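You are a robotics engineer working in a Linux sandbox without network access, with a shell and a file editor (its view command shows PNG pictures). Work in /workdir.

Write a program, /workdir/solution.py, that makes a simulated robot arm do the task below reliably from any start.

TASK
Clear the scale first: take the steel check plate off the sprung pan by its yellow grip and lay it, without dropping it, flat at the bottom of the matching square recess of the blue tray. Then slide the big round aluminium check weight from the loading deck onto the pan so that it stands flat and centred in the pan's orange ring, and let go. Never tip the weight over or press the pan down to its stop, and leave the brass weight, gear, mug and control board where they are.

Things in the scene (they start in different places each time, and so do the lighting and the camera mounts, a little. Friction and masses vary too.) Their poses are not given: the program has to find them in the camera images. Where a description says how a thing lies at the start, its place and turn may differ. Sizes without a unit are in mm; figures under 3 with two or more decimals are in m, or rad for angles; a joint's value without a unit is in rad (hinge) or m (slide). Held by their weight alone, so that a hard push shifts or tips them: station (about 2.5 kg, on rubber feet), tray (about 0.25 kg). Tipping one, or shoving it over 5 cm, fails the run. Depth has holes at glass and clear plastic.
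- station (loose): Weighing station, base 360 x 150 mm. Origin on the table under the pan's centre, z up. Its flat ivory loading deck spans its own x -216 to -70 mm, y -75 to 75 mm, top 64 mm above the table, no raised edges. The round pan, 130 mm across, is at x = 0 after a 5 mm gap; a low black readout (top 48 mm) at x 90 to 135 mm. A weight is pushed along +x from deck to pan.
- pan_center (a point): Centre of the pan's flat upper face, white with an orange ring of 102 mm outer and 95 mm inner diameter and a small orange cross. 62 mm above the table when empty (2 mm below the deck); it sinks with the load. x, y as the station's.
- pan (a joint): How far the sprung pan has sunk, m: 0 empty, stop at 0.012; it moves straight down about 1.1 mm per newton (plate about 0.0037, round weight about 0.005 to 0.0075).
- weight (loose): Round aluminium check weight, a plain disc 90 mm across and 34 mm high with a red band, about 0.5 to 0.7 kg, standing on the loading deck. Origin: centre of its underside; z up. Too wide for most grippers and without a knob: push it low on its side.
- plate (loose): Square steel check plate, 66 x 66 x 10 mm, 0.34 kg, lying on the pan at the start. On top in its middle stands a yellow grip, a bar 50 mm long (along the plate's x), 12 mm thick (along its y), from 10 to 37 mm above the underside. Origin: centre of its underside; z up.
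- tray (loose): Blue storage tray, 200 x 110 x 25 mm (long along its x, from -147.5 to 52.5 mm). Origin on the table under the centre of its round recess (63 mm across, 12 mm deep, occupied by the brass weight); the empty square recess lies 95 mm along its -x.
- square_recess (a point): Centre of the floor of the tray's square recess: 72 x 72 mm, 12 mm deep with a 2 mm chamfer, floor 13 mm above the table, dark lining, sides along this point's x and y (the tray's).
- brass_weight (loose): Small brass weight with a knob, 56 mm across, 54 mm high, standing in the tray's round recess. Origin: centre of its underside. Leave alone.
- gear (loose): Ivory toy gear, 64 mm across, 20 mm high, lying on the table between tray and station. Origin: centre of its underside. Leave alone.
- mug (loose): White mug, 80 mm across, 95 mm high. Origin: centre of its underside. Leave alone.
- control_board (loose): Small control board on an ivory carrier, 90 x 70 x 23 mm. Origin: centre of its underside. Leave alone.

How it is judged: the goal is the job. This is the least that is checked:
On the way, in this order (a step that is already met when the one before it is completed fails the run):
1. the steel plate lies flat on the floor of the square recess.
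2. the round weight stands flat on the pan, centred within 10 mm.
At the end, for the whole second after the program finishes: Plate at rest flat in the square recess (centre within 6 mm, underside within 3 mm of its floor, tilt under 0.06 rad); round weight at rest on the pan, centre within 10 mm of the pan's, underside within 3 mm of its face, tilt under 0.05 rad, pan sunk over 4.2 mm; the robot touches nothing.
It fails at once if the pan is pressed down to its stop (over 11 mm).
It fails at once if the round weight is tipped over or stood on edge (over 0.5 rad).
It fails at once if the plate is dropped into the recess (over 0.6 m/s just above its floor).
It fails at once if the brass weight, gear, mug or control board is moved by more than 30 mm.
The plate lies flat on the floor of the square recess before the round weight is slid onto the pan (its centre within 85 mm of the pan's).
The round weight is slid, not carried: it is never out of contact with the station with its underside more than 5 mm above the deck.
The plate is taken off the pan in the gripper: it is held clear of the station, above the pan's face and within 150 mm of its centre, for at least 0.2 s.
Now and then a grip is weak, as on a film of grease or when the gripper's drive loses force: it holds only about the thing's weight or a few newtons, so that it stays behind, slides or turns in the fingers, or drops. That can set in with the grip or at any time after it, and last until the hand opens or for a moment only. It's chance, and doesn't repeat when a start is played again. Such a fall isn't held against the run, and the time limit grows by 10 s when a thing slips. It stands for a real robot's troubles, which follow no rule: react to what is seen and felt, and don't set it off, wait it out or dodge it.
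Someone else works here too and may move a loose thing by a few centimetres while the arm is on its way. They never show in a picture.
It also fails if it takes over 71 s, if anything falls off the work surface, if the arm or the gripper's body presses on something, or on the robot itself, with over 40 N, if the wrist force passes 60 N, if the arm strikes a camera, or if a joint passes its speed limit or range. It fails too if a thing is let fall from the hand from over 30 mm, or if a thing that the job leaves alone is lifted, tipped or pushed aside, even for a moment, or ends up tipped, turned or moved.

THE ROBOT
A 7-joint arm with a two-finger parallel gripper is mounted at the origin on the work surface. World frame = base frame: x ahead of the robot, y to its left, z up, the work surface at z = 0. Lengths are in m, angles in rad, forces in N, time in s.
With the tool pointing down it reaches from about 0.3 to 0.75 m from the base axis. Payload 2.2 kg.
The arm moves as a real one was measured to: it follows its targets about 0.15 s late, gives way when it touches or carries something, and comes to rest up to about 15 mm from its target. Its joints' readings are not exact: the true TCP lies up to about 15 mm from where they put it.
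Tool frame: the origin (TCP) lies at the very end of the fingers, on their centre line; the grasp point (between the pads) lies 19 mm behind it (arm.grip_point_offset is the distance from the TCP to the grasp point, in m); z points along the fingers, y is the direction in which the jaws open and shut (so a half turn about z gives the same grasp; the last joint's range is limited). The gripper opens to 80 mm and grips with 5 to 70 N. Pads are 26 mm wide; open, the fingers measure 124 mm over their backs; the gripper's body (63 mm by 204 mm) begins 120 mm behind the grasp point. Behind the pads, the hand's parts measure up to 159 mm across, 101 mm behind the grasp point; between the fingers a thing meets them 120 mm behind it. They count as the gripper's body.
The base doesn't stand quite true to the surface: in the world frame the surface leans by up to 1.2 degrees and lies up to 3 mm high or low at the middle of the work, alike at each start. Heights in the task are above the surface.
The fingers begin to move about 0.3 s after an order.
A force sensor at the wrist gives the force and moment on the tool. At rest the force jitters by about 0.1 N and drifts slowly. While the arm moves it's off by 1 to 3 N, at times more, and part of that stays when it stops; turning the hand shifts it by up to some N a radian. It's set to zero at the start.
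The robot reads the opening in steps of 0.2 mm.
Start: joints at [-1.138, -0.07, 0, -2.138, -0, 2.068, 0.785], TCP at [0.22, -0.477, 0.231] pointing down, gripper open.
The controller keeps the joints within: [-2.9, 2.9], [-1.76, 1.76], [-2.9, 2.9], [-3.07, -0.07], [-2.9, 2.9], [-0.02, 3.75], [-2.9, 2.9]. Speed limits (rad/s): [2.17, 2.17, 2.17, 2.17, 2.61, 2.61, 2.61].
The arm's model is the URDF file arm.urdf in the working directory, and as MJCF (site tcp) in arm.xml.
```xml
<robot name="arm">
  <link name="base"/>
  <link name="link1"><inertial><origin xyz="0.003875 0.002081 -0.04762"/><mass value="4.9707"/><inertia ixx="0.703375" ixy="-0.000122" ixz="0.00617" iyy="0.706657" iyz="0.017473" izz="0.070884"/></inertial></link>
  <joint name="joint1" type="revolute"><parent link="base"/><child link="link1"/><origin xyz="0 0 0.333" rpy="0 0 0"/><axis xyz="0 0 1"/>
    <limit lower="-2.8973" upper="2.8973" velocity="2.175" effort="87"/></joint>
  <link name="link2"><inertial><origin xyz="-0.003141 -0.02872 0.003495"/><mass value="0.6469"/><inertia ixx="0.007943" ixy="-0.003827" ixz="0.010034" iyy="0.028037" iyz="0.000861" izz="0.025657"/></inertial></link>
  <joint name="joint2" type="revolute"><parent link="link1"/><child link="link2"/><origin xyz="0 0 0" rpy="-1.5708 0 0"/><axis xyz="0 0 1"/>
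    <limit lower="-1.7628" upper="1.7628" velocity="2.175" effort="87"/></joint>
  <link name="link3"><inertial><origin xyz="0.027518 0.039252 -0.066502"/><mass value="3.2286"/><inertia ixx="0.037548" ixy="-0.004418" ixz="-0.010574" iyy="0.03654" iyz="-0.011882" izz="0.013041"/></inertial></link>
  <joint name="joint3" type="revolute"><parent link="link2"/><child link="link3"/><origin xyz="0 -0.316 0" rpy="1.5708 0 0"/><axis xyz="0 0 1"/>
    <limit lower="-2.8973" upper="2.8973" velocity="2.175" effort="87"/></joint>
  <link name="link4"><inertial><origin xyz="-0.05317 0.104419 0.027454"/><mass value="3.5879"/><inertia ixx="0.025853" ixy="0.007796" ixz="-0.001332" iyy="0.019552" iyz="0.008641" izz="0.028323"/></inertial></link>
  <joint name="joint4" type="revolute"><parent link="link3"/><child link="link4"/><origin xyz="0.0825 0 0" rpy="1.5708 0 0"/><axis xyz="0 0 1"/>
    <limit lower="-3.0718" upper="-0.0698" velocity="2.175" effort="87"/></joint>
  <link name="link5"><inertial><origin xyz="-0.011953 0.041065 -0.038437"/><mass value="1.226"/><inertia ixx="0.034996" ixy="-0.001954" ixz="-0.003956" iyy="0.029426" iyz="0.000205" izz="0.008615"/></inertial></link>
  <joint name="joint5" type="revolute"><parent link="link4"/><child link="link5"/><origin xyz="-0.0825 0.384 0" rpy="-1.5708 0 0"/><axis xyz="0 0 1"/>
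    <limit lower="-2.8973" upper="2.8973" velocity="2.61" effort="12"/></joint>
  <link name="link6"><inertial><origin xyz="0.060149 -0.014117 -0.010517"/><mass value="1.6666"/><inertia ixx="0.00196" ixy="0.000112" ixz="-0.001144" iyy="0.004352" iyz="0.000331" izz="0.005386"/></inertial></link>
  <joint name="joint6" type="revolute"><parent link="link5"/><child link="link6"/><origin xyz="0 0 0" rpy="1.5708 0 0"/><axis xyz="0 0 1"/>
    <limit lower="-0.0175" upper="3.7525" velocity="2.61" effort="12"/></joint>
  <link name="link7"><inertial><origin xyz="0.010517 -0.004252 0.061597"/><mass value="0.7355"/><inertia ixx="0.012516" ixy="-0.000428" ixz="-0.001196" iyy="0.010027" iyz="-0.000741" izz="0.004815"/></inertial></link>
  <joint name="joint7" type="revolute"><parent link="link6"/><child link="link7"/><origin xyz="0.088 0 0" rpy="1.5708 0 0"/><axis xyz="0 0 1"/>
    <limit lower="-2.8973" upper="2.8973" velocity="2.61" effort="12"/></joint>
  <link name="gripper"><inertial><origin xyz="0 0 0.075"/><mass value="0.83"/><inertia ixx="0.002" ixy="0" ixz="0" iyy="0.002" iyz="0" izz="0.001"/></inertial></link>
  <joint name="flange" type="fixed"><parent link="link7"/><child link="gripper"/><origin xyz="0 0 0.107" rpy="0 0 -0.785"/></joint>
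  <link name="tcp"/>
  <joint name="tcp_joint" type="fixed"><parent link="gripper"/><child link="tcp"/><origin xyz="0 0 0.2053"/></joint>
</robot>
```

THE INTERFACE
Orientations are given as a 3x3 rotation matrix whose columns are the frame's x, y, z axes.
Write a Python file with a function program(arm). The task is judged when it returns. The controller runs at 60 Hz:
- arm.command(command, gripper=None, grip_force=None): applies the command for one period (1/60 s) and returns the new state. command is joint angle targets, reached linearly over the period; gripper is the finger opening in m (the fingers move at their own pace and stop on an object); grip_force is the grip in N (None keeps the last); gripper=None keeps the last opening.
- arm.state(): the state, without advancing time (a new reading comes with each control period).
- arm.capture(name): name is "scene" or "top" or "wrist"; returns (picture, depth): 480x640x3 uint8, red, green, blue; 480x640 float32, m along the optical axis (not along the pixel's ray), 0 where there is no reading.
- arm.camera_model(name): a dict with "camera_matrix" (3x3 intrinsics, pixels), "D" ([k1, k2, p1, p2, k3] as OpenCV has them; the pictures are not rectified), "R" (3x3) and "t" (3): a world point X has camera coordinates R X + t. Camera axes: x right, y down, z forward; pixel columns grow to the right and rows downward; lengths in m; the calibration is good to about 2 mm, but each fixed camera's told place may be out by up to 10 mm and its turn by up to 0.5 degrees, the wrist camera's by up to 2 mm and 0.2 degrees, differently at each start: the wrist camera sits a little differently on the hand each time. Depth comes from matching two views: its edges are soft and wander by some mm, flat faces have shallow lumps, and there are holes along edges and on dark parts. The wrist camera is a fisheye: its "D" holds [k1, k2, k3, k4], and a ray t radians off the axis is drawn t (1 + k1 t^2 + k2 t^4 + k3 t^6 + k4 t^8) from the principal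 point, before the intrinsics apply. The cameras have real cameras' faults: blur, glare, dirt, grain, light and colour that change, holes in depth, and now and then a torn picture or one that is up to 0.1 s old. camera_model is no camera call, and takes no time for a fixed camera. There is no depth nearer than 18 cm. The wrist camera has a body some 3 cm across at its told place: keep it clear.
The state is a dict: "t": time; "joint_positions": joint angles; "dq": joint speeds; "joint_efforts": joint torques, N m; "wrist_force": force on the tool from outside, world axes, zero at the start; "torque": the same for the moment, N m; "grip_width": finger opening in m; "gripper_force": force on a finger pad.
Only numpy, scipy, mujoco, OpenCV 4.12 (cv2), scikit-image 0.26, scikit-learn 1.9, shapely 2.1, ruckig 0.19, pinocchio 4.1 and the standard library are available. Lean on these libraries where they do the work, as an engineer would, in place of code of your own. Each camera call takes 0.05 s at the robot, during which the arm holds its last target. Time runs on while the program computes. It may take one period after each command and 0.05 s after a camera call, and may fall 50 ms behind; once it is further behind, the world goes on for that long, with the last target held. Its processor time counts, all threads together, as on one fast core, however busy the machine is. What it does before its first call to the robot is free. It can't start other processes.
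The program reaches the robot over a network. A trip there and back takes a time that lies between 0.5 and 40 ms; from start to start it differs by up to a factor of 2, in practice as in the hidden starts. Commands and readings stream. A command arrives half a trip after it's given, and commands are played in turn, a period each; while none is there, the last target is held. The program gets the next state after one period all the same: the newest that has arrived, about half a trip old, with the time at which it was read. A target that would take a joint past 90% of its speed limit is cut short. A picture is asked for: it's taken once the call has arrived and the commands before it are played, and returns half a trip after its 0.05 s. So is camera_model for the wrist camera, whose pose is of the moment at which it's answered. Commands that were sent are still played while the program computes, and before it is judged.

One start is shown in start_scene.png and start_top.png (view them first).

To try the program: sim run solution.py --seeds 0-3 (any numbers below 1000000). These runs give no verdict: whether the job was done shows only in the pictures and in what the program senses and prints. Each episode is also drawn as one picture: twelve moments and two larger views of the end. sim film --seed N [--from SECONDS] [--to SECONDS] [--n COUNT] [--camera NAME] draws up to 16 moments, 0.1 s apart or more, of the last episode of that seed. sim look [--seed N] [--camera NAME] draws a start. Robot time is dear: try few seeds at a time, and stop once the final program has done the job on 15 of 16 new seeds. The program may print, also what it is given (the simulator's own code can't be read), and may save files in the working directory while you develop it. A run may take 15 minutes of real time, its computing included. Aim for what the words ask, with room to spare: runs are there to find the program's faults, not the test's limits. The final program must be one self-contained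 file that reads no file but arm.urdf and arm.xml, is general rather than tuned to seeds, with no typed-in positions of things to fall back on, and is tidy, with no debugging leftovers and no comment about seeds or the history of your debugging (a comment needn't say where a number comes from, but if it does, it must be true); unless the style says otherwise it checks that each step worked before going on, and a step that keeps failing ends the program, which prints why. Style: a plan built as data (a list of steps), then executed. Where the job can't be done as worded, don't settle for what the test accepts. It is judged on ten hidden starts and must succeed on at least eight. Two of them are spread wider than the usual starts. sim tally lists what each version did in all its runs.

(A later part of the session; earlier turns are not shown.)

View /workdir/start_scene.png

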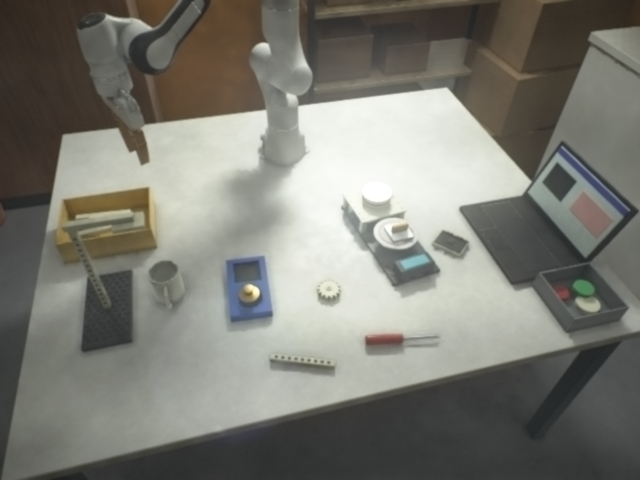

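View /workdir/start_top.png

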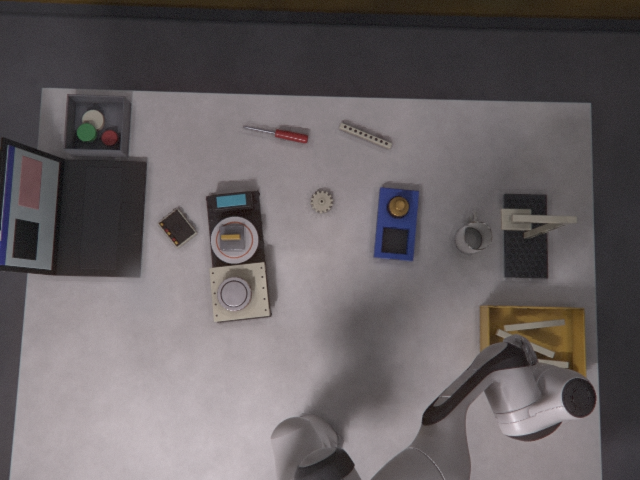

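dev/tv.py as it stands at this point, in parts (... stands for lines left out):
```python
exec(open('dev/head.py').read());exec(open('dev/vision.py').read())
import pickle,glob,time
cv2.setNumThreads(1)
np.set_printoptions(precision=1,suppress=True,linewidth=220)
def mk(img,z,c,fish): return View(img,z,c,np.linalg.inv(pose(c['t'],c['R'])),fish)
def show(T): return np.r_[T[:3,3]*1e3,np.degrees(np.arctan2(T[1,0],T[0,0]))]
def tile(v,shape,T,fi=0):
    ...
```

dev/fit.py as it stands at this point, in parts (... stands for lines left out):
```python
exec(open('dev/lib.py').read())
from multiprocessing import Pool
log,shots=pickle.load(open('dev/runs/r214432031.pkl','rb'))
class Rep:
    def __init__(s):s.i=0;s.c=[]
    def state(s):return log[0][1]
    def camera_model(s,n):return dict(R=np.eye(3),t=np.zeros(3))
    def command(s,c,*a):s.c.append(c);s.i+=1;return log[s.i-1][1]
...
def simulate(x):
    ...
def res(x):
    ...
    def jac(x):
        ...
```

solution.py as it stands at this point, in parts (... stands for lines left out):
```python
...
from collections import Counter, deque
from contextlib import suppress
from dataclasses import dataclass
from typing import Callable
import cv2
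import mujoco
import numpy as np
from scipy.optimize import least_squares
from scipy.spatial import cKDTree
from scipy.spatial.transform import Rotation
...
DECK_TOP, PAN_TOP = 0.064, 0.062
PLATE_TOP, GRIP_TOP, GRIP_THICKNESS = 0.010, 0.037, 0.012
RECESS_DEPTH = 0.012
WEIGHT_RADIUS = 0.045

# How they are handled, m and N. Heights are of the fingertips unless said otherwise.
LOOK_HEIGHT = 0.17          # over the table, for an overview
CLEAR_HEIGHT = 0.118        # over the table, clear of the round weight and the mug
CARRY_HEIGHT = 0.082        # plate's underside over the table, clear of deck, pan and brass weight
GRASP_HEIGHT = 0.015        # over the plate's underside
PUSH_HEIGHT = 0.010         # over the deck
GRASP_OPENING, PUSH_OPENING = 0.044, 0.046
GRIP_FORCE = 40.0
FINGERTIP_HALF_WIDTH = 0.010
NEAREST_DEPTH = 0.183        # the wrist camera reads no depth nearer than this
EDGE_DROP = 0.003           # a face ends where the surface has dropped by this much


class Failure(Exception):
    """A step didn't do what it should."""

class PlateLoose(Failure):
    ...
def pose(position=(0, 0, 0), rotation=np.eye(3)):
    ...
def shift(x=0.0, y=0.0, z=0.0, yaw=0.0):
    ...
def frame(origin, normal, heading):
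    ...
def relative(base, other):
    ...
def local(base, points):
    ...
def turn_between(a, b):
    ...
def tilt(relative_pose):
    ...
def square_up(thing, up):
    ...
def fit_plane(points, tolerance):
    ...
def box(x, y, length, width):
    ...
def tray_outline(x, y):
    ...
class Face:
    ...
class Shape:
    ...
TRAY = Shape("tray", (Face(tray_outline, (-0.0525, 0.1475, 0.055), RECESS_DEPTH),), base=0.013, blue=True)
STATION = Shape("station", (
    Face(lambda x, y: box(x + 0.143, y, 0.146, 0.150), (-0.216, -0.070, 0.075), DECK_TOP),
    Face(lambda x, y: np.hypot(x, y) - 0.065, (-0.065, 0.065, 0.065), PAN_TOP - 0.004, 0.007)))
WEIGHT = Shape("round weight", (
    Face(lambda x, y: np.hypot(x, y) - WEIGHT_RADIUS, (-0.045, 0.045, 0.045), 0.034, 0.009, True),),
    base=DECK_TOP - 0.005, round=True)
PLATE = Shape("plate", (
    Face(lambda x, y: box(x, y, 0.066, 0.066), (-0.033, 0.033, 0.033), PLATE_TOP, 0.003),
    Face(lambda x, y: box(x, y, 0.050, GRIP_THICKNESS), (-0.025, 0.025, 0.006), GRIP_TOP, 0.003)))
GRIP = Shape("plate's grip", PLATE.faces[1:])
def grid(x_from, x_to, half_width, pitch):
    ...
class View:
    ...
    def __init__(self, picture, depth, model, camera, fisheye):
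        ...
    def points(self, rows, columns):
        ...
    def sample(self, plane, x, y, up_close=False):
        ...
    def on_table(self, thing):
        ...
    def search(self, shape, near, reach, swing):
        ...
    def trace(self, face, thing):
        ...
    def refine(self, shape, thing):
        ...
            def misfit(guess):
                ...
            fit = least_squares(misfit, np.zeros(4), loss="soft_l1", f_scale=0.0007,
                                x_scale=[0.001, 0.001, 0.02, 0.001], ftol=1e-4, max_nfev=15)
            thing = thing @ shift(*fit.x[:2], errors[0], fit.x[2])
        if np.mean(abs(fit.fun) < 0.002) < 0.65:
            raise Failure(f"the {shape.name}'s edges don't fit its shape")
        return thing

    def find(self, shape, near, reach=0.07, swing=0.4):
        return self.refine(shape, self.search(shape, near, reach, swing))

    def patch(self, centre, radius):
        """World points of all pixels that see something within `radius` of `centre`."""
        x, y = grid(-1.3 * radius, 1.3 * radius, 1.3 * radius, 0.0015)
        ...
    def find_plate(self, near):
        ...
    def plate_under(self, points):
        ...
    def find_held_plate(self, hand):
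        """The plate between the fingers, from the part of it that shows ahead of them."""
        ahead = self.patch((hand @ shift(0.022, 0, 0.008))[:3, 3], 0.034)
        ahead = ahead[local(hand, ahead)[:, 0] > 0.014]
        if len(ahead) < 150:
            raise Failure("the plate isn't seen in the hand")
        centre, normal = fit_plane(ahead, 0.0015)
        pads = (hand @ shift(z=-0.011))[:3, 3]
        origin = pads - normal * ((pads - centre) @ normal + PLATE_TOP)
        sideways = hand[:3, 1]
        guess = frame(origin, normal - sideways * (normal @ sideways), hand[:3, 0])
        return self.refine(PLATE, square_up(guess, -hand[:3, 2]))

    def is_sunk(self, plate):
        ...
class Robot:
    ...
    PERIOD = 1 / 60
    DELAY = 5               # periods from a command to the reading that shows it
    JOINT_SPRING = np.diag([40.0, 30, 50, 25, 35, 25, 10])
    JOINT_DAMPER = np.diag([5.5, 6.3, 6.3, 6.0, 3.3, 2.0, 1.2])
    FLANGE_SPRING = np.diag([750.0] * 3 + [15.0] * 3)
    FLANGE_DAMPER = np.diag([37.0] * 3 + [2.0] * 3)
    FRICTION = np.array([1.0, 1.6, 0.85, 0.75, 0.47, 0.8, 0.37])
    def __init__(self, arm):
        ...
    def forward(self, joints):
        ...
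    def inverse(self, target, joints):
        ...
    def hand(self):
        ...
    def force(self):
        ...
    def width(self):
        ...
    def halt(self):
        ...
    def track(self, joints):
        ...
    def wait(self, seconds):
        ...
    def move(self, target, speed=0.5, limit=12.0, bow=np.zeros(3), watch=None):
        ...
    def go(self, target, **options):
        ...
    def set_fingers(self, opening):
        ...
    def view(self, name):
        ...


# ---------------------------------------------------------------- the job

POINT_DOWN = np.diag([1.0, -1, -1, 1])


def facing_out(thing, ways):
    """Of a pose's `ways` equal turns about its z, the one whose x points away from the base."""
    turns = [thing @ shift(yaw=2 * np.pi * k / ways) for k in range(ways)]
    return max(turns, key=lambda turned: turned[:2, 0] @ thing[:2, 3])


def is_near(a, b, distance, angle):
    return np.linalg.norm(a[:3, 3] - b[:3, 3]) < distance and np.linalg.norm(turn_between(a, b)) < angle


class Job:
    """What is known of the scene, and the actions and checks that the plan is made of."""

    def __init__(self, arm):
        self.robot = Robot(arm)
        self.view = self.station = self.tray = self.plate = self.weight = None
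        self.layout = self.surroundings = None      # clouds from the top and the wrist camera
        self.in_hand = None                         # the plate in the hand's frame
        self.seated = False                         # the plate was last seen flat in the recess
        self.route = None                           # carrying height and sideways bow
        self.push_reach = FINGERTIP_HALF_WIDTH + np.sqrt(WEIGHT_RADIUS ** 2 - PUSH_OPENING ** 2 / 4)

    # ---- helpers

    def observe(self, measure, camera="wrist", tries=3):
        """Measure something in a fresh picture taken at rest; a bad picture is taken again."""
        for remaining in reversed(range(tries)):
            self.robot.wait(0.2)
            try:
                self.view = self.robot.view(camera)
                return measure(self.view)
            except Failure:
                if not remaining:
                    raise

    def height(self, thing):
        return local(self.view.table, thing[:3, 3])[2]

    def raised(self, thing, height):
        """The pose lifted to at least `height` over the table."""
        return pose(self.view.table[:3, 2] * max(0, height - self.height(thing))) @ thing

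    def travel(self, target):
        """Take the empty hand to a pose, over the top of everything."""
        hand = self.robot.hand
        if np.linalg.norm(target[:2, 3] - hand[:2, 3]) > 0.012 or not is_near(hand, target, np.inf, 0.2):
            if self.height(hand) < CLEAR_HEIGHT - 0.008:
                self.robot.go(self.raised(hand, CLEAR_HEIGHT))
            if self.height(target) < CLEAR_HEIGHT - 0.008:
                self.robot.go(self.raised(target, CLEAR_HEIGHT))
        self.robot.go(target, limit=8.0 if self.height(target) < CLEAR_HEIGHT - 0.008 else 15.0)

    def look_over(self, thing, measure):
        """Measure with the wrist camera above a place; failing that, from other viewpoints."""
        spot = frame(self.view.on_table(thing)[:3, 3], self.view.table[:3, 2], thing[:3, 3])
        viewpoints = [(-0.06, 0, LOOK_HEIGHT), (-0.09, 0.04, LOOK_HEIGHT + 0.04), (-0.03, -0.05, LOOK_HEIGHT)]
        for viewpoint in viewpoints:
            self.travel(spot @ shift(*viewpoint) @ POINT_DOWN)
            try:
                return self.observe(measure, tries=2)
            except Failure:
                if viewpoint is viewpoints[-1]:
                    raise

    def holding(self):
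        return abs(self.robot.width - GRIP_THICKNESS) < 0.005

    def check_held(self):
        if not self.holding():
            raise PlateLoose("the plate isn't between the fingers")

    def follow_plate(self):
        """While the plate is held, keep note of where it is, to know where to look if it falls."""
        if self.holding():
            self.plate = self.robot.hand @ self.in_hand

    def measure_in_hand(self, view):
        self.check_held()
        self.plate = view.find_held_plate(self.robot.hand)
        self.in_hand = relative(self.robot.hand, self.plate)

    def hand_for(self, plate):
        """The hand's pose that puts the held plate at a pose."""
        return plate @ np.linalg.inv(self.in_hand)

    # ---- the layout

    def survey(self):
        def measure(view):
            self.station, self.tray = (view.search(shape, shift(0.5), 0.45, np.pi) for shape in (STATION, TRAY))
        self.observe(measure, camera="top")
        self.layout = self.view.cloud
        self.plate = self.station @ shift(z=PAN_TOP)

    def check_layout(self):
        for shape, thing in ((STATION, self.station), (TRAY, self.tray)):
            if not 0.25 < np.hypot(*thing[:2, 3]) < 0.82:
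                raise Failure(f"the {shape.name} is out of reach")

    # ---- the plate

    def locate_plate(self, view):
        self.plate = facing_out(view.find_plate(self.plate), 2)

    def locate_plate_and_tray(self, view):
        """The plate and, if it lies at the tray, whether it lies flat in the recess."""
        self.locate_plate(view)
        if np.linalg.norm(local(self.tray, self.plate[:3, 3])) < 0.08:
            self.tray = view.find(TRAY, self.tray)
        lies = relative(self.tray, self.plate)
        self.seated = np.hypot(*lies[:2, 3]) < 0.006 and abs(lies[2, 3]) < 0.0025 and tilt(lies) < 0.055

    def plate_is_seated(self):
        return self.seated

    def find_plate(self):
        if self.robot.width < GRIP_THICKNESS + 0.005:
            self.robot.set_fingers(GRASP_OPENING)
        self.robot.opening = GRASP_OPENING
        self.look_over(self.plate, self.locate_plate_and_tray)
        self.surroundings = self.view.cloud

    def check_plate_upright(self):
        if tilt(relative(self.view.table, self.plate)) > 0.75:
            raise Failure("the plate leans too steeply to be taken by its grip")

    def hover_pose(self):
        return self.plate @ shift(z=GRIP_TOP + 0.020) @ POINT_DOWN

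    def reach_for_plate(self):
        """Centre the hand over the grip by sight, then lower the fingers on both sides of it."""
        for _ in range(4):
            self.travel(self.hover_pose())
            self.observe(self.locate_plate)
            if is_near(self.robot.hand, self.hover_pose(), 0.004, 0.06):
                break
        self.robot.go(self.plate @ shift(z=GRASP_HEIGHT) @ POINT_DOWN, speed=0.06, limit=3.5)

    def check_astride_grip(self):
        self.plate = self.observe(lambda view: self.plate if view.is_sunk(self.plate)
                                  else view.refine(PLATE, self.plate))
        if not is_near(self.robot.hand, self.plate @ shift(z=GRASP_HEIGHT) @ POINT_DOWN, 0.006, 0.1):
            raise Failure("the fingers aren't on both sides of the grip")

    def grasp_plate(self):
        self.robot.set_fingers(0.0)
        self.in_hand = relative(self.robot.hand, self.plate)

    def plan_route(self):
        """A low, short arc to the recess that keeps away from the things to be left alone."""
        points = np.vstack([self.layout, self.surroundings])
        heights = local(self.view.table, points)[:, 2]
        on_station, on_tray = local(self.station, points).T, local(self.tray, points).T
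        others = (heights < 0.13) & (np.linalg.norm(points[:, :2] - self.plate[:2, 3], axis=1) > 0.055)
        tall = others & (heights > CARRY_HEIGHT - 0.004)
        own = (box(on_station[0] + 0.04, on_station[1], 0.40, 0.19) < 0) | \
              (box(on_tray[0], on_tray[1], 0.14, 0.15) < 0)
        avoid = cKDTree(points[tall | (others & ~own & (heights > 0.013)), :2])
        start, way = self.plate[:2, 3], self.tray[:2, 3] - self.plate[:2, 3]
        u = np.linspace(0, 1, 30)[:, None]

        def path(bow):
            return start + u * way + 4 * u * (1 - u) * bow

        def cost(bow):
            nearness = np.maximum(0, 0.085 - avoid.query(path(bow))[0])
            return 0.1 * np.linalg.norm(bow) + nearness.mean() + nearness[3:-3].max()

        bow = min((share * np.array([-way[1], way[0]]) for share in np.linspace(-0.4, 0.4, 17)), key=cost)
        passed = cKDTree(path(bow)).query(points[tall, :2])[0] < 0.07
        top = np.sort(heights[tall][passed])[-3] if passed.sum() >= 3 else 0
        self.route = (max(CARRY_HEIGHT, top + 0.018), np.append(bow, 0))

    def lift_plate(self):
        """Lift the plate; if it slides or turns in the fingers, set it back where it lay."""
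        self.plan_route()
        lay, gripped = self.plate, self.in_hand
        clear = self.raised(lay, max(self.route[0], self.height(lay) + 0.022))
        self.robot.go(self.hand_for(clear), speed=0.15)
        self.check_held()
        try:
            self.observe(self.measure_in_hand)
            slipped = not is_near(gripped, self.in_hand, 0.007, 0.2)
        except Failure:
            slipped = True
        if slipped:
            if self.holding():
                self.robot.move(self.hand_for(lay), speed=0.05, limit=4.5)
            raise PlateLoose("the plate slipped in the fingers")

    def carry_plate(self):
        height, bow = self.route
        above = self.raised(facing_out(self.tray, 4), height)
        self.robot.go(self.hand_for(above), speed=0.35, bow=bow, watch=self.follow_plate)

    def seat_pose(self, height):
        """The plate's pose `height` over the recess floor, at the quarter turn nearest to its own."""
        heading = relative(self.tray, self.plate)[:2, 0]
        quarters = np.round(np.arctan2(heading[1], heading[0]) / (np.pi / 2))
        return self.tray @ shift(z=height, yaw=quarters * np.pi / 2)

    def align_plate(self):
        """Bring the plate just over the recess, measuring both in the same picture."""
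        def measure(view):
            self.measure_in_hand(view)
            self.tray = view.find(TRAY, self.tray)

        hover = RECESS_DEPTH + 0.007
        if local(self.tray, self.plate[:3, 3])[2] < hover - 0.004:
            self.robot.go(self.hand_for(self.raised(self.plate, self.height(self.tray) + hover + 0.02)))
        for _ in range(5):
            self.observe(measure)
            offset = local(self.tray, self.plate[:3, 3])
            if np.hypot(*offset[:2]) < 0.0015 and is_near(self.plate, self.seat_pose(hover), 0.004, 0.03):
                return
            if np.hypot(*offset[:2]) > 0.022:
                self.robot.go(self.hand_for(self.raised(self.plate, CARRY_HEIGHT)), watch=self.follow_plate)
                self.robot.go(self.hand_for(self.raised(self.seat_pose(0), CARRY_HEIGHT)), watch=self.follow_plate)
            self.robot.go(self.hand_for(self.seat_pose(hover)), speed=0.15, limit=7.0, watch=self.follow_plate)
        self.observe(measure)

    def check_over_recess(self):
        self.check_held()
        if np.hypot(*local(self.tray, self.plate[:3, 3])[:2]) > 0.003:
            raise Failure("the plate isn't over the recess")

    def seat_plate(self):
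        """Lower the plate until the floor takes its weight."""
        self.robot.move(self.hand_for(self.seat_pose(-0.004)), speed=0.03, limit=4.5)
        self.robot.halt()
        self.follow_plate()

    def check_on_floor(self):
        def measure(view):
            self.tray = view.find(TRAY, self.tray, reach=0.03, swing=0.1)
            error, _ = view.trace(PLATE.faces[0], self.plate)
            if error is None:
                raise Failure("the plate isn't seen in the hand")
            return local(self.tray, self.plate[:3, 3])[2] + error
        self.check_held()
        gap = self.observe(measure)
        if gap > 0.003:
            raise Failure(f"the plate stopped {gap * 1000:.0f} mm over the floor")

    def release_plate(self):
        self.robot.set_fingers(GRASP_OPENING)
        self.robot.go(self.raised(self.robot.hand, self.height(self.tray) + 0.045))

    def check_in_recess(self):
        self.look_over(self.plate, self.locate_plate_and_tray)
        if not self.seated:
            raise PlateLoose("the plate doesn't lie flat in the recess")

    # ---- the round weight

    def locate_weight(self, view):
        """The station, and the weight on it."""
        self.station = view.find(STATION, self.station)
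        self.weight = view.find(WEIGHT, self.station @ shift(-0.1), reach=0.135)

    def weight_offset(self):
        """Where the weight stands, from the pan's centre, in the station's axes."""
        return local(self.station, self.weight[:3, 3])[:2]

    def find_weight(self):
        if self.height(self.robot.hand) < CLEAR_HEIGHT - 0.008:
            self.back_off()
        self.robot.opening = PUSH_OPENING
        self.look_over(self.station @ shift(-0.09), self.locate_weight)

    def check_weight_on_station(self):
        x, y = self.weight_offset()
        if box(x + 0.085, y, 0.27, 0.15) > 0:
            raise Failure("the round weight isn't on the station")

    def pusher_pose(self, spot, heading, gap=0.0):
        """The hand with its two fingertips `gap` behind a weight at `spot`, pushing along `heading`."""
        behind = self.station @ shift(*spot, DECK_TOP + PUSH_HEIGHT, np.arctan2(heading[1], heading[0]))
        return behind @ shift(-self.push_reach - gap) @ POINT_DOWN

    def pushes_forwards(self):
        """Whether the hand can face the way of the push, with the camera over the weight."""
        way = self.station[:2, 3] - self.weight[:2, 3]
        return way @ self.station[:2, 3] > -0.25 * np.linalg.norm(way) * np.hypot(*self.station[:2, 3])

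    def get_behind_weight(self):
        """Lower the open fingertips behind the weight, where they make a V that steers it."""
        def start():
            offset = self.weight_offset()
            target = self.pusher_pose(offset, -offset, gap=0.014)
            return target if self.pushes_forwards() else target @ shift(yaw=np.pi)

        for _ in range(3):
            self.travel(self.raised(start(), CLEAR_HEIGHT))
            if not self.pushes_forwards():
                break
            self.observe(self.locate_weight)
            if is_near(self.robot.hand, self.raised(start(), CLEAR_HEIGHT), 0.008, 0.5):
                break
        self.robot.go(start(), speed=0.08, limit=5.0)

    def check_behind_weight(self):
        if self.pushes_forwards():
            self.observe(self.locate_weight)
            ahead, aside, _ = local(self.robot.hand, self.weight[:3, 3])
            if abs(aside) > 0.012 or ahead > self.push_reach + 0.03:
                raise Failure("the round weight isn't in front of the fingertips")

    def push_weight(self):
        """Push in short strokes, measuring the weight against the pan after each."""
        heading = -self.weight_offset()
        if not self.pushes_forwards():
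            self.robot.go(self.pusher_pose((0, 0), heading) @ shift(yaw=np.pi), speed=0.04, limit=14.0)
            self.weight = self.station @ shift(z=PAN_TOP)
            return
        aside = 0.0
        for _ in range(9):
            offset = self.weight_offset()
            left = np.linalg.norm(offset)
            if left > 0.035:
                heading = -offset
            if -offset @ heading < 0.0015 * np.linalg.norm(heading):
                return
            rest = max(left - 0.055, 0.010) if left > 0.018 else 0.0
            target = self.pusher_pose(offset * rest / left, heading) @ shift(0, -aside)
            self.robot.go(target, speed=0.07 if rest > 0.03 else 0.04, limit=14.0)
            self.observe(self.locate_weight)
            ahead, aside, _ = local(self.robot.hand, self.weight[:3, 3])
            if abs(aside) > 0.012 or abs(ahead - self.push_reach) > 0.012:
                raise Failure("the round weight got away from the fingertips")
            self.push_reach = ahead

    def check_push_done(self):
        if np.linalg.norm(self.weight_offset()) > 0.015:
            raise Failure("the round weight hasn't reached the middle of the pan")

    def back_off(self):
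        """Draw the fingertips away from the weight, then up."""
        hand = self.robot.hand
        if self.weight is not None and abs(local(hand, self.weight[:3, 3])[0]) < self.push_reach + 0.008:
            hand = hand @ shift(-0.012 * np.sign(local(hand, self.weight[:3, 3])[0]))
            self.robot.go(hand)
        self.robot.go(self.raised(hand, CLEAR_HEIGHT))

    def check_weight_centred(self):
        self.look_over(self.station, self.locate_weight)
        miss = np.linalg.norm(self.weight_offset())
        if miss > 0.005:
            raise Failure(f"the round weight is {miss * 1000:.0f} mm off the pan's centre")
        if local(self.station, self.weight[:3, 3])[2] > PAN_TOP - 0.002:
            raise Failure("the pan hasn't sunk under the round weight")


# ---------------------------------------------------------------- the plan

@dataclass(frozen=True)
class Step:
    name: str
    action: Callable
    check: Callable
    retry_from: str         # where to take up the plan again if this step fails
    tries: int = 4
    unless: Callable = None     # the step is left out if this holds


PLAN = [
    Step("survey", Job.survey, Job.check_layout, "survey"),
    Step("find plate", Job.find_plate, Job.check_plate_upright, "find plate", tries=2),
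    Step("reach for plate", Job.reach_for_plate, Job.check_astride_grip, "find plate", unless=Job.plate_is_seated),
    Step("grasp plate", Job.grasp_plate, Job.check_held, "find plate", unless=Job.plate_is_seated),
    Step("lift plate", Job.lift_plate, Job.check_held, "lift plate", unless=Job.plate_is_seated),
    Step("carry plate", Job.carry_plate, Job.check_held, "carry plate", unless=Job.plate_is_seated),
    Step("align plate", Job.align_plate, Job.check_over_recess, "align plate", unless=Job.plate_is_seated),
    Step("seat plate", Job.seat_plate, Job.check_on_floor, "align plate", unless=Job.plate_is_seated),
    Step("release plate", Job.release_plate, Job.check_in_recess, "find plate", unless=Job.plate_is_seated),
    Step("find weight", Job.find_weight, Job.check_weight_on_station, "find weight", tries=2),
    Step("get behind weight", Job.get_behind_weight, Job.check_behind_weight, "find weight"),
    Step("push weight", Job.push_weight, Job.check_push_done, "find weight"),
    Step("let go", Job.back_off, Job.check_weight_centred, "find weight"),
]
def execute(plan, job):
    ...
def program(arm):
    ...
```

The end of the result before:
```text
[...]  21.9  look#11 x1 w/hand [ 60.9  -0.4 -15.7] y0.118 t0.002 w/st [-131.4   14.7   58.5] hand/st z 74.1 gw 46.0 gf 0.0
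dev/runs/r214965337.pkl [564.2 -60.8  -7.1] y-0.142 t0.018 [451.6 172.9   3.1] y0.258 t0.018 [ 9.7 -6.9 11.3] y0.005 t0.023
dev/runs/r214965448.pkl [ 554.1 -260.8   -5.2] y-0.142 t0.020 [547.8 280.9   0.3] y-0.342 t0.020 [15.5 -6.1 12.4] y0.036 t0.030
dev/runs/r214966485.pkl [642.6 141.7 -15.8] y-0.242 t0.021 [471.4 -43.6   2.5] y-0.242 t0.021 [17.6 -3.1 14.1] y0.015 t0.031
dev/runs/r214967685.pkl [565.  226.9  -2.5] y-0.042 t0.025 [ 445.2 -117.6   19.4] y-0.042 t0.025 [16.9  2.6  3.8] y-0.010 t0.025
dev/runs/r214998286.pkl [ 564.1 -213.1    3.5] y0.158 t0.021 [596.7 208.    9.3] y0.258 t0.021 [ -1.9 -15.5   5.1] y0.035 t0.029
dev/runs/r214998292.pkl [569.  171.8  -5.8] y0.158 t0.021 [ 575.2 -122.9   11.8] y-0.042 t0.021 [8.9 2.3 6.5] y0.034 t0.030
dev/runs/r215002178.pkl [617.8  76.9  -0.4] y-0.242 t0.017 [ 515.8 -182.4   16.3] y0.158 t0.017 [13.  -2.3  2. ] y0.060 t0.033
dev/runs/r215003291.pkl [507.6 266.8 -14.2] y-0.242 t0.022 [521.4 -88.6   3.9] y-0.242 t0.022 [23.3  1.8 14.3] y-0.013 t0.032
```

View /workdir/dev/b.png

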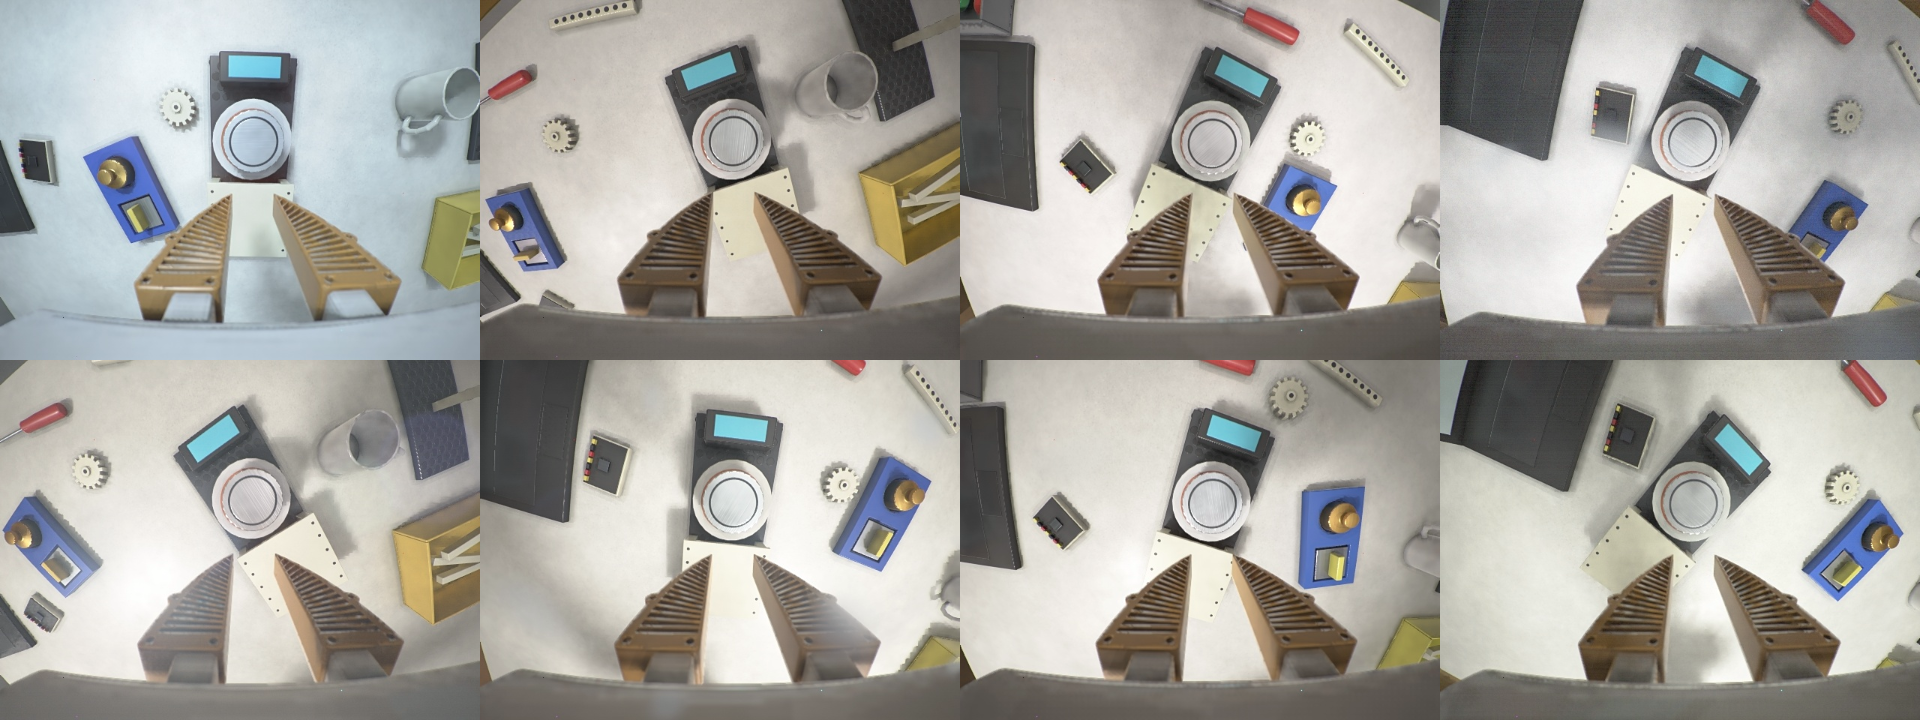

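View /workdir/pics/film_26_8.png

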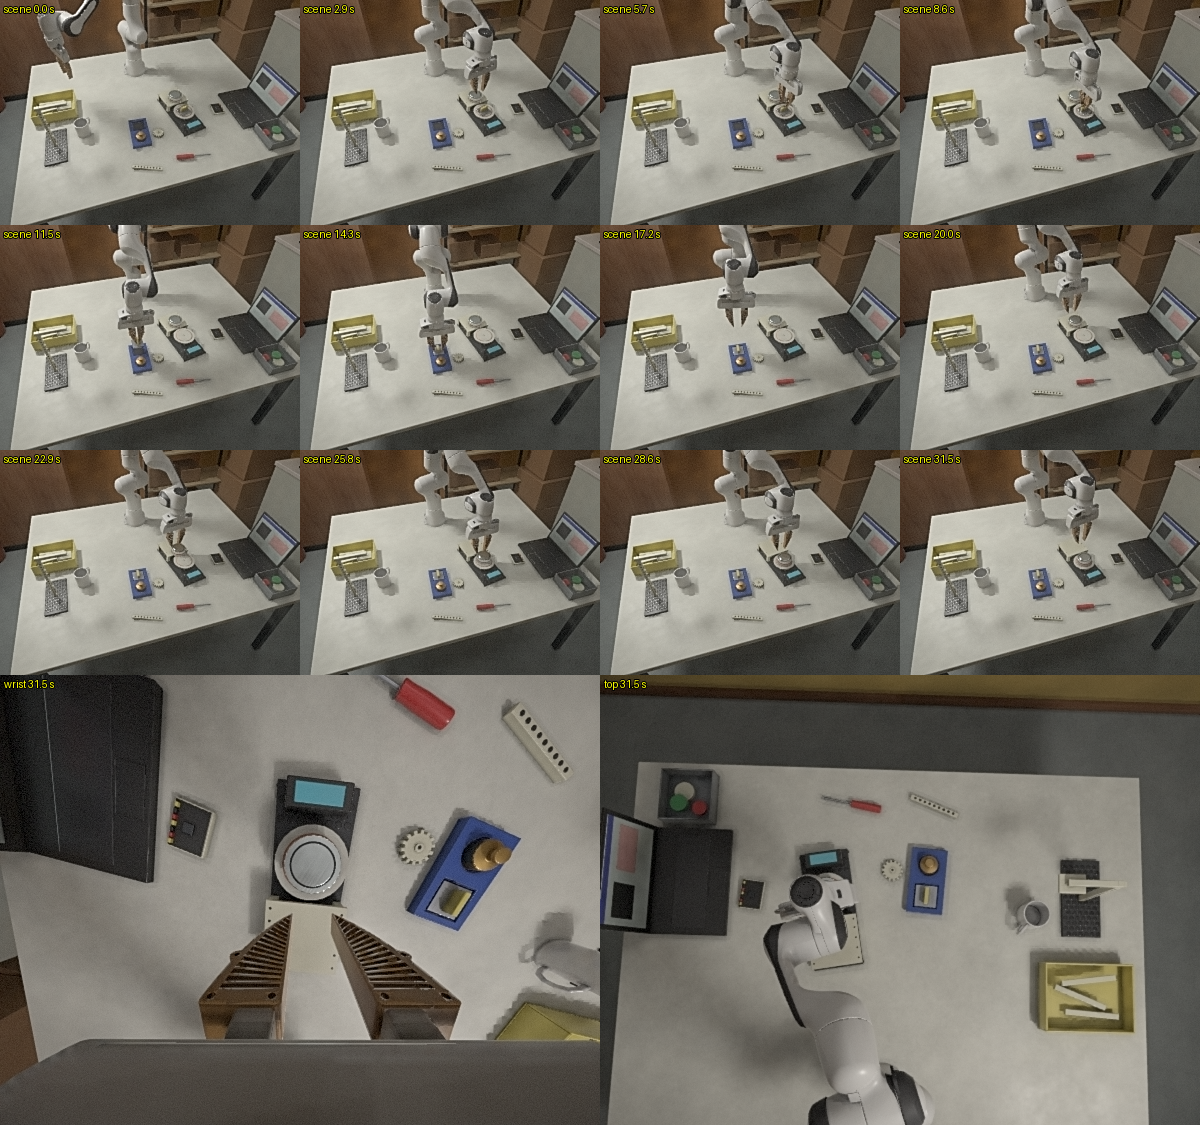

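```bash
cd /workdir; python3 - <<'E'
exec(open('dev/ed.py').read())
sub('dev/head.py',
('CARRY_HEIGHT = 0.082 ','CARRY_HEIGHT = 0.085 '),
('0.044, 0.046','0.036, 0.046'),
('GRIP_FORCE = 40.0\n','GRIP_FORCE = 40.0\nUPRIGHT_REACH = (0.305, 0.80)   # distances from the base that the hand reaches pointing straight down\n'),
('NEAREST_DEPTH = 0.183        #','\n# Depth pictures, m.\nNEAREST_DEPTH = 0.183       #'))
sub('dev/vision.py',
('reach=0.07','reach=0.09'),
('''        ahead = ahead[local(hand, ahead)[:, 0] > 0.014]
        if len(ahead) < 150:
            raise Failure("the plate isn't seen in the hand")
        centre, normal = fit_plane(ahead, 0.0015)
        pads = (hand @ shift(z=-0.011))[:3, 3]
        origin = pads - normal * ((pads - centre) @ normal + PLATE_TOP)
        sideways = hand[:3, 1]
        guess = frame(origin, normal - sideways * (normal @ sideways), hand[:3, 0])
        return''','''        strip = ahead[abs(local(hand, ahead)[:, 0] - 0.022) < 0.010]
        if len(strip) < 100:
            raise Failure("the plate isn't seen in the hand")
        centre, normal = fit_plane(strip, 0.0015)
        sideways = hand[:3, 1]      # the pads let the plate turn about this axis only
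        face = frame(centre, normal - sideways * (normal @ sideways), hand[:3, 0])
        x, _, z = local(face, ahead).T
        front = np.percentile(x[abs(z) < 0.002], 98)
        guess = face @ shift(front - 0.032, local(face, hand[:3, 3])[1], -PLATE_TOP)
        return'''))
s=open('dev/job.py').read()
def between(a,b,new):
    global s
    i=s.index(a);j=s.index(b,i);s=s[:i]+new+s[j:]
between('def facing_out','def is_near','''def facing(thing, ways, heading):
    """Of a pose's `ways` equal turns about its z, the one whose x is nearest to `heading`."""
    turns = [thing @ shift(yaw=2 * np.pi * k / ways) for k in range(ways)]
    return max(turns, key=lambda turned: turned[:3, 0] @ heading)


''')
between('        self.view = self.station','    # ---- helpers','''        self.station = self.tray = self.plate = self.weight = None
        self.view = None            # the newest picture
        self.layout = None          # the top camera's picture
        self.surroundings = None    # the wrist camera's picture from over the plate
        self.in_hand = None         # the plate's pose in the hand's frame
        self.bow = None             # how the plate's way to the tray is bent
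        self.seated = False         # the plate was last seen flat in the recess
        self.backwards = False      # the push is made with the side of the hand away from the camera
        # Where the weight's centre is, ahead and aside in the hand's frame, while it's pushed.
        self.contact = np.array([FINGERTIP_HALF_WIDTH + np.sqrt(WEIGHT_RADIUS ** 2 - PUSH_OPENING ** 2 / 4), 0])

''')
between('    def plan_route','    def seat_pose','''    def plan_route(self):
        """Height and bow of a low, short arc to the recess, away from the things to be left alone."""
        views = (self.layout, self.surroundings)
        points = np.vstack([view.cloud for view in views])
        heights = np.concatenate([local(view.table, view.cloud)[:, 2] for view in views])
        start, way = self.plate[:2, 3], self.tray[:2, 3] - self.plate[:2, 3]
        on_station, on_tray = local(self.station, points).T, local(self.tray, points).T
        standing = (heights > 0.010) & (heights < 0.13) & (np.hypot(*on_station[:2]) > 0.065)
        standing &= np.linalg.norm(points[:, :2] - start, axis=1) > 0.05
        tall = standing & (heights > CARRY_HEIGHT - 0.008)
        own = np.minimum(box(on_station[0] + 0.04, on_station[1], 0.40, 0.19), box(*on_tray[:2], 0.14, 0.15)) < 0
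        avoid = cKDTree(points[tall | (standing & ~own), :2])
        u = np.linspace(0, 1, 30)[:, None]

        def path(bow):
            return start + u * way + 4 * u * (1 - u) * bow

        def cost(bow):
            nearness = np.maximum(0, 0.085 - avoid.query(path(bow))[0])
            return 0.1 * np.linalg.norm(bow) + nearness.mean() + nearness[3:-3].max()

        bow = min((share * np.array([-way[1], way[0]]) for share in np.linspace(-0.4, 0.4, 17)), key=cost)
        passed = cKDTree(path(bow)).query(points[tall, :2])[0] < 0.07
        top = np.sort(heights[tall][passed])[-3] if passed.sum() >= 3 else 0
        return max(CARRY_HEIGHT, top + 0.018), np.append(bow, 0)

    def lift_plate(self):
        """Lift the plate; if it slides or turns in the fingers, set it back where it lay."""
        height, self.bow = self.plan_route()
        lay, gripped = self.plate, self.in_hand
        clear = self.view.on_table(lay) @ shift(z=max(height, self.height(lay) + 0.022))
        self.robot.go(self.hand_for(clear), speed=0.15)
        self.check_held()
        try:
            self.observe(self.measure_in_hand)
            slid = abs(self.in_hand[2, 3] - gripped[2, 3])
            firm = slid < 0.003 and is_near(gripped, self.in_hand, 0.009, 0.15)
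        except Failure:
            firm = False
        if not firm:
            if self.holding():
                self.robot.move(self.hand_for(lay), speed=0.05, limit=4.5)
            self.plate = lay
            raise PlateLoose("the plate slipped in the fingers")

    def carry_plate(self):
        """Keep level by the top camera's table, which is truer over a long way than the wrist's."""
        height = local(self.layout.table, self.plate[:3, 3])[2]
        above = self.layout.on_table(facing(self.tray, 4, self.tray[:3, 3])) @ shift(z=height)
        self.robot.go(self.hand_for(above), speed=0.35, bow=self.bow, watch=self.follow_plate)

''')
between('    def seat_pose','    def align_plate','''    def seat_pose(self, height):
        """The plate's pose `height` over the recess floor, at the quarter turn nearest to its own."""
        return facing(self.tray, 4, self.plate[:3, 0]) @ shift(z=height)

''')
between('    def pusher_pose','    def check_weight_centred','''    def pusher_pose(self, spot, heading, gap=0.0):
        """The hand with its two fingertips `gap` behind a weight at `spot`, pushing along `heading`."""
        centre = self.station @ shift(*spot, DECK_TOP + PUSH_HEIGHT, np.arctan2(heading[1], heading[0]))
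        hand = centre @ shift(-self.contact[0] - gap) @ POINT_DOWN
        hand = hand @ (shift(yaw=np.pi) if self.backwards else shift(y=-self.contact[1]))
        # Close to the base the elbow can't fold enough, so there the hand leans outwards.
        radius = np.hypot(*hand[:2, 3])
        lean = np.clip((UPRIGHT_REACH[0] - radius) / 0.3, 0, 0.25)
        rotation = Rotation.from_rotvec(np.cross([0, 0, lean], hand[:3, 3] / radius)).as_matrix()
        return pose(hand[:3, 3], rotation @ hand[:3, :3])

    def weight_in_hand(self):
        """How far the weight's centre is ahead of the fingertips and aside, on the level."""
        return local(self.view.on_table(self.robot.hand) @ POINT_DOWN, self.weight[:3, 3])[:2]

    def get_behind_weight(self):
        """Lower the open fingertips behind the weight, where they make a V that steers it."""
        def start():
            return self.pusher_pose(self.weight_offset(), -self.weight_offset(), gap=0.014)

        way, outwards = self.station[:2, 3] - self.weight[:2, 3], self.station[:2, 3]
        self.backwards = way @ outwards < -0.25 * np.linalg.norm(way) * np.linalg.norm(outwards)
        for _ in range(3):
            self.travel(self.raised(start(), CLEAR_HEIGHT))
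            if self.backwards:
                break
            self.observe(self.locate_weight)
            if is_near(self.robot.hand, self.raised(start(), CLEAR_HEIGHT), 0.010, 0.5):
                break
        self.robot.go(start(), speed=0.08, limit=5.0)

    def check_behind_weight(self):
        if not self.backwards:
            self.observe(self.locate_weight)
        ahead, aside = abs(self.weight_in_hand())
        if aside > 0.012 or ahead > self.contact[0] + 0.03:
            raise Failure("the round weight isn't in front of the fingertips")

    def push_weight(self):
        """Push in short strokes, measuring the weight against the pan after each.

        A push towards the base, to take back an overshoot, is hidden by the fingers: it's one stroke.
        """
        heading = -self.weight_offset()
        if self.backwards:
            self.robot.go(self.pusher_pose((0, 0), heading), speed=0.04, limit=14.0)
            self.weight = self.station @ shift(z=PAN_TOP)
            return
        for _ in range(9):
            offset = self.weight_offset()
            left = np.linalg.norm(offset)
            if left > 0.035:
                heading = -offset
            if -offset @ heading < 0.0015 * np.linalg.norm(heading):
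                return
            rest = max(left - 0.055, 0.010) if left > 0.018 else 0.0
            self.robot.go(self.pusher_pose(offset * rest / left, heading),
                          speed=0.07 if rest > 0.03 else 0.04, limit=14.0)
            self.observe(self.locate_weight)
            if abs(self.weight_in_hand() - self.contact).max() > 0.008:
                raise Failure("the round weight got away from the fingertips")
            self.contact = self.weight_in_hand()

    def check_push_done(self):
        if np.linalg.norm(self.weight_offset()) > 0.015:
            raise Failure("the round weight hasn't reached the middle of the pan")

    def back_off(self):
        """Draw the fingertips away from the weight, then up."""
        away = self.robot.hand @ shift(0.012 if self.backwards else -0.012, 0, -0.002)
        self.robot.go(away)
        self.robot.go(self.raised(away, CLEAR_HEIGHT))

''')
open('dev/job.py','w').write(s)
sub('dev/job.py',
('facing_out(view.find_plate(self.plate), 2)','facing(view.find_plate(self.plate), 2, self.robot.hand[:3, 0])'),
('self.layout = self.view.cloud','self.layout = self.view'),
('self.surroundings = self.view.cloud','self.surroundings = self.view'),
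('''        def measure(view):
            self.station, self.tray = (view.search(shape, shift(0.5), 0.45, np.pi) for shape in (STATION, TRAY))
''','''        """Search all that the arm can reach in front of it for the station and the tray."""
        def measure(view):
            middle = shift(np.mean(UPRIGHT_REACH))
            self.station, self.tray = (view.search(shape, middle, 0.45, np.pi) for shape in (STATION, TRAY))
'''),
('if not 0.25 < np.hypot(*thing[:2, 3]) < 0.82:','if not UPRIGHT_REACH[0] < np.hypot(*thing[:2, 3]) < UPRIGHT_REACH[1]:'),
('''        viewpoints = [(-0.06, 0, LOOK_HEIGHT), (-0.09, 0.04, LOOK_HEIGHT + 0.04), (-0.03, -0.05, LOOK_HEIGHT)]
''','''        inwards = -np.sign(spot[1, 3])
        viewpoints = [(-0.06, 0, LOOK_HEIGHT), (-0.09, 0, LOOK_HEIGHT + 0.05), (-0.03, 0.05 * inwards, LOOK_HEIGHT)]
'''),
('if gap > 0.003:','if gap > 0.002:'),
)
E
cat dev/head.py dev/vision.py dev/motion.py dev/job.py > solution.py
python3 - <<'E'
exec(open('dev/lib.py').read())
log,_=load('5337')
class Rep:
    def state(s):return log[0][1]
    def camera_model(s,n):return dict(R=np.eye(3),t=np.zeros(3))
r=Robot(Rep());q=np.array([0,0,0,-2.3,0,2.3,.8])
for x in np.arange(.45,.24,-.01):
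    for z in (.074,):
        for _ in range(10):q=r.inverse(shift(x,0,z)@POINT_DOWN,q)
        if x<.33:print(round(x,2),r.forward(q)[:3,3]*1e3,q)
for n in sorted(glob.glob('dev/runs/*.pkl')):
    log,shots=load(n[-9:-4]);o=[]
    for s in shots[4:8]:
        try:o.append(sh(s[6]@POINT_DOWN,V(s).find_held_plate(s[6])))
        except Failure as e:o.append('X')
    print(o)
E
cat > dev/inject.py <<'E'

_prog2=program
def program(arm):
    import os
    for k in range(99):
        try: os.mkdir('dev/lock%d'%k);break
        except FileExistsError: pass
    mode=MODES[k];_b.print('MODE',mode)
    S=dict(n=0,fired=False,step=None,i=0)
    def wrap(st):
        def act(job): S['step']=st.name;S['i']=0;S['job']=job;st.action(job)
        return Step(st.name,act,st.check,st.retry_from,st.tries,st.unless)
    PLAN[:]=[wrap(s) for s in PLAN]
    class A:
        def __getattr__(s,n):return getattr(arm,n)
        def command(s,q,g,f):
            S['i']+=1
            if mode[0]==S['step'] and S['i']>=mode[1] and not S['fired']: S['fired']=True;S['n']=mode[2]
            if S['n']>0:S['n']-=1;g=mode[3]
            return arm.command(q,g,f)
    if mode[0]=='off':
        pp=Job.pusher_pose;bo=Job.check_push_done
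        def chk(job):
            if not S['fired']: S['fired']=True;job.robot.go(job.robot.hand@shift(*mode[1]),speed=.03);job.robot.go(job.robot.hand@shift(-mode[1][0]*mode[2]),speed=.03)
        PLAN[:]=[Step(s.name,s.action,chk,s.retry_from) if s.name=='push weight' else s for s in PLAN]
    if mode[0]=='lean':
        pp=Job.pusher_pose
        Job.pusher_pose=lambda s,*a,**k:pp(s,*a,**k)@pose(rotation=Rotation.from_rotvec([0,-mode[1],0]).as_matrix())
    _prog2(A())
E
cat > dev/inj.sh <<'E'
cd /workdir; rm -rf dev/lock* dev/runs/*; (cat solution.py dev/trace.py; echo "MODES=$2"; cat dev/inject.py) > dev/injected.py; sim run dev/injected.py --seeds $1
E
sh dev/inj.sh 12-15 "[('carry plate',45,20,.02),('carry plate',92,20,.02),('align plate',55,20,.02),('off',(.009,0.002),0)]"
```

```text
0.33 [330.  -0.  74.] [-0.   -0.39 -0.   -2.93 -0.    2.54  0.79]
0.32 [320.   0.  74.] [-0.   -0.42 -0.   -2.96 -0.    2.54  0.79]
0.31 [310.   0.  74.] [-0.   -0.46 -0.   -2.99 -0.    2.53  0.78]
0.3 [300.  -0.  74.] [-0.   -0.5  -0.   -3.02 -0.    2.52  0.78]
0.29 [290.   0.  74.] [-0.   -0.54 -0.   -3.05 -0.    2.51  0.78]
0.28 [294.52  -0.    84.15] [-0.   -0.59 -0.   -3.05 -0.    2.49  0.78]
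0.27 [300.51  -0.    96.47] [-0.   -0.63 -0.   -3.05 -0.    2.47  0.78]
0.26 [305.69  -0.   109.57] [-0.   -0.69 -0.   -3.05 -0.    2.45  0.78]
0.25 [309.91  -0.   123.47] [-0.   -0.74 -0.   -3.05 -0.    2.43  0.78]
['[  1.2   2.2 -15. ] y-0.002 t0.000', '[  1.1   2.  -14.9] y0.006 t0.000', '[  1.4   2.3 -14.9] y-0.002 t0.000', 'X']
['[  0.3   1.7 -15.3] y-0.014 t0.000', '[ -0.1   2.1 -15.2] y-0.006 t0.000', '[  0.1   1.6 -15.2] y-0.011 t0.000', 'X']
['[ -0.2   1.6 -15.1] y0.021 t0.000', '[ -0.1   1.4 -15. ] y0.024 t0.000', '[ -0.6   1.7 -15. ] y0.014 t0.000', '[ -0.4   1.7 -15. ] y0.002 t0.000']
['[ -0.4   0.9 -15. ] y0.002 t0.000', '[ -0.6   1.3 -14.9] y-0.004 t0.000', '[ -0.6   0.9 -14.9] y0.005 t0.000', '[ -0.1   1.2 -14.9] y-0.005 t0.000']
['[ -0.8   1.  -15.4] y0.001 t0.000', '[ -0.4   1.1 -15.4] y-0.007 t0.000', '[ -0.6   1.  -15.4] y-0.008 t0.000', 'X']
['[ -1.    2.4 -15.2] y-0.013 t0.000', '[ -1.    2.4 -15.1] y-0.007 t0.000', '[ -1.    2.5 -15.2] y-0.016 t0.000', 'X']
['[  0.8   0.8 -15. ] y-0.003 t0.000', '[  1.7   3.2 -15.1] y0.008 t0.000', '[  1.9   3.1 -15.1] y-0.009 t0.000', '[  1.7   3.2 -15.1] y-0.004 t0.000']
['[  0.2   1.2 -15. ] y-0.006 t0.000', '[ -0.1   1.1 -15.1] y0.004 t0.000', '[ -0.3   1.1 -15. ] y0.001 t0.000', 'X']
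seed 12: ran (40.85 s, 0.25 s of it while the program computed)
  peaks (forces smoothed over 0.04 s; joint_speed as a share of its limit): {'wrist_N': 5.32, 'joint_speed': 0.49}
  printed:
    MODE ('carry plate', 45, 20, 0.02)
      0.2 s  survey: done
      2.3 s  find plate: done
      5.3 s  reach for plate: done
      6.1 s  grasp plate: done
      7.0 s  lift plate: done
      9.0 s  carry plate failed: the plate isn't between the fingers
     11.7 s  find plate: done
     16.4 s  reach for plate: done
     17.2 s  grasp plate: done
     18.6 s  lift plate: done
     19.7 s  carry plate: done
     21.1 s  align plate: done
     22.4 s  seat plate: done
     26.2 s  release plate: done
     27.9 s  find weight: done
     30.5 s  get behind weight: done
     36.8 s  push weight: done
     39.3 s  let go: done
    The plate lies in the recess; the weight stands 1.3 mm from the pan's centre.
    dev/runs/r215181014
seed 13: ran (39.37 s, 0.21 s of it while the program computed)
  peaks (forces smoothed over 0.04 s; joint_speed as a share of its limit): {'wrist_N': 6.83, 'joint_speed': 0.57}
  printed:
    MODE ('carry plate', 92, 20, 0.02)
      0.2 s  survey: done
      2.2 s  find plate: done
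      5.1 s  reach for plate: done
      5.9 s  grasp plate: done
      6.8 s  lift plate: done
      9.5 s  carry plate failed: the plate isn't between the fingers
     11.7 s  find plate: done
     15.5 s  reach for plate: done
     16.3 s  grasp plate: done
     17.5 s  lift plate: done
     18.2 s  carry plate: done
     19.6 s  align plate: done
     20.9 s  seat plate: done
     24.7 s  release plate: done
     26.7 s  find weight: done
     29.3 s  get behind weight: done
     35.3 s  push weight: done
     37.9 s  let go: done
    The plate lies in the recess; the weight stands 0.9 mm from the pan's centre.
    dev/runs/r215179857
seed 14: ran (30.83 s, 0.21 s of it while the program computed)
  peaks (forces smoothed over 0.04 s; joint_speed as a share of its limit): {'wrist_N': 8.07, 'joint_speed': 0.62}
  printed:
    MODE ('align plate', 55, 20, 0.02)
      0.2 s  survey: done
      2.2 s  find plate: done
      5.2 s  reach for plate: done
      6.1 s  grasp plate: done
      7.0 s  lift plate: done
      9.2 s  carry plate: done
     11.9 s  align plate failed: the plate isn't between the fingers
     15.1 s  find plate: done
     16.9 s  find weight: done
     19.7 s  get behind weight: done
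     26.7 s  push weight: done
     29.3 s  let go: done
    The plate lies in the recess; the weight stands 0.6 mm from the pan's centre.
    dev/runs/r215173362
seed 15: ran (48.61 s, 0.27 s of it while the program computed)
  peaks (forces smoothed over 0.04 s; joint_speed as a share of its limit): {'wrist_N': 5.48, 'joint_speed': 0.59}
  printed:
    MODE ('off', (0.009, 0.002), 0)
      0.2 s  survey: done
      3.0 s  find plate: done
      6.0 s  reach for plate: done
      6.8 s  grasp plate: done
      7.7 s  lift plate: done
      9.3 s  carry plate: done
     10.7 s  align plate: done
     12.0 s  seat plate: done
     15.8 s  release plate: done
     17.6 s  find weight: done
     20.1 s  get behind weight: done
     27.4 s  push weight: done
     30.0 s  let go failed: the round weight is 9 mm off the pan's centre
     31.3 s  find weight: done
     33.9 s  get behind weight: done
     35.0 s  push weight: done
     37.8 s  let go failed: the round weight is 6 mm off the pan's centre
     39.1 s  find weight: done
     42.5 s  get behind weight: done
     43.7 s  push weight: done
     47.1 s  let go: done
    The plate lies in the recess; the weight stands 0.9 mm from the pan's centre.
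    dev/runs/r215187850
seed 12 drawn, picture: /workdir/pics/film_30_12.png
seed 13 drawn, picture: /workdir/pics/film_30_13.png
seed 14 drawn, picture: /workdir/pics/film_30_14.png
seed 15 drawn, picture: /workdir/pics/film_30_15.png
4 run
```

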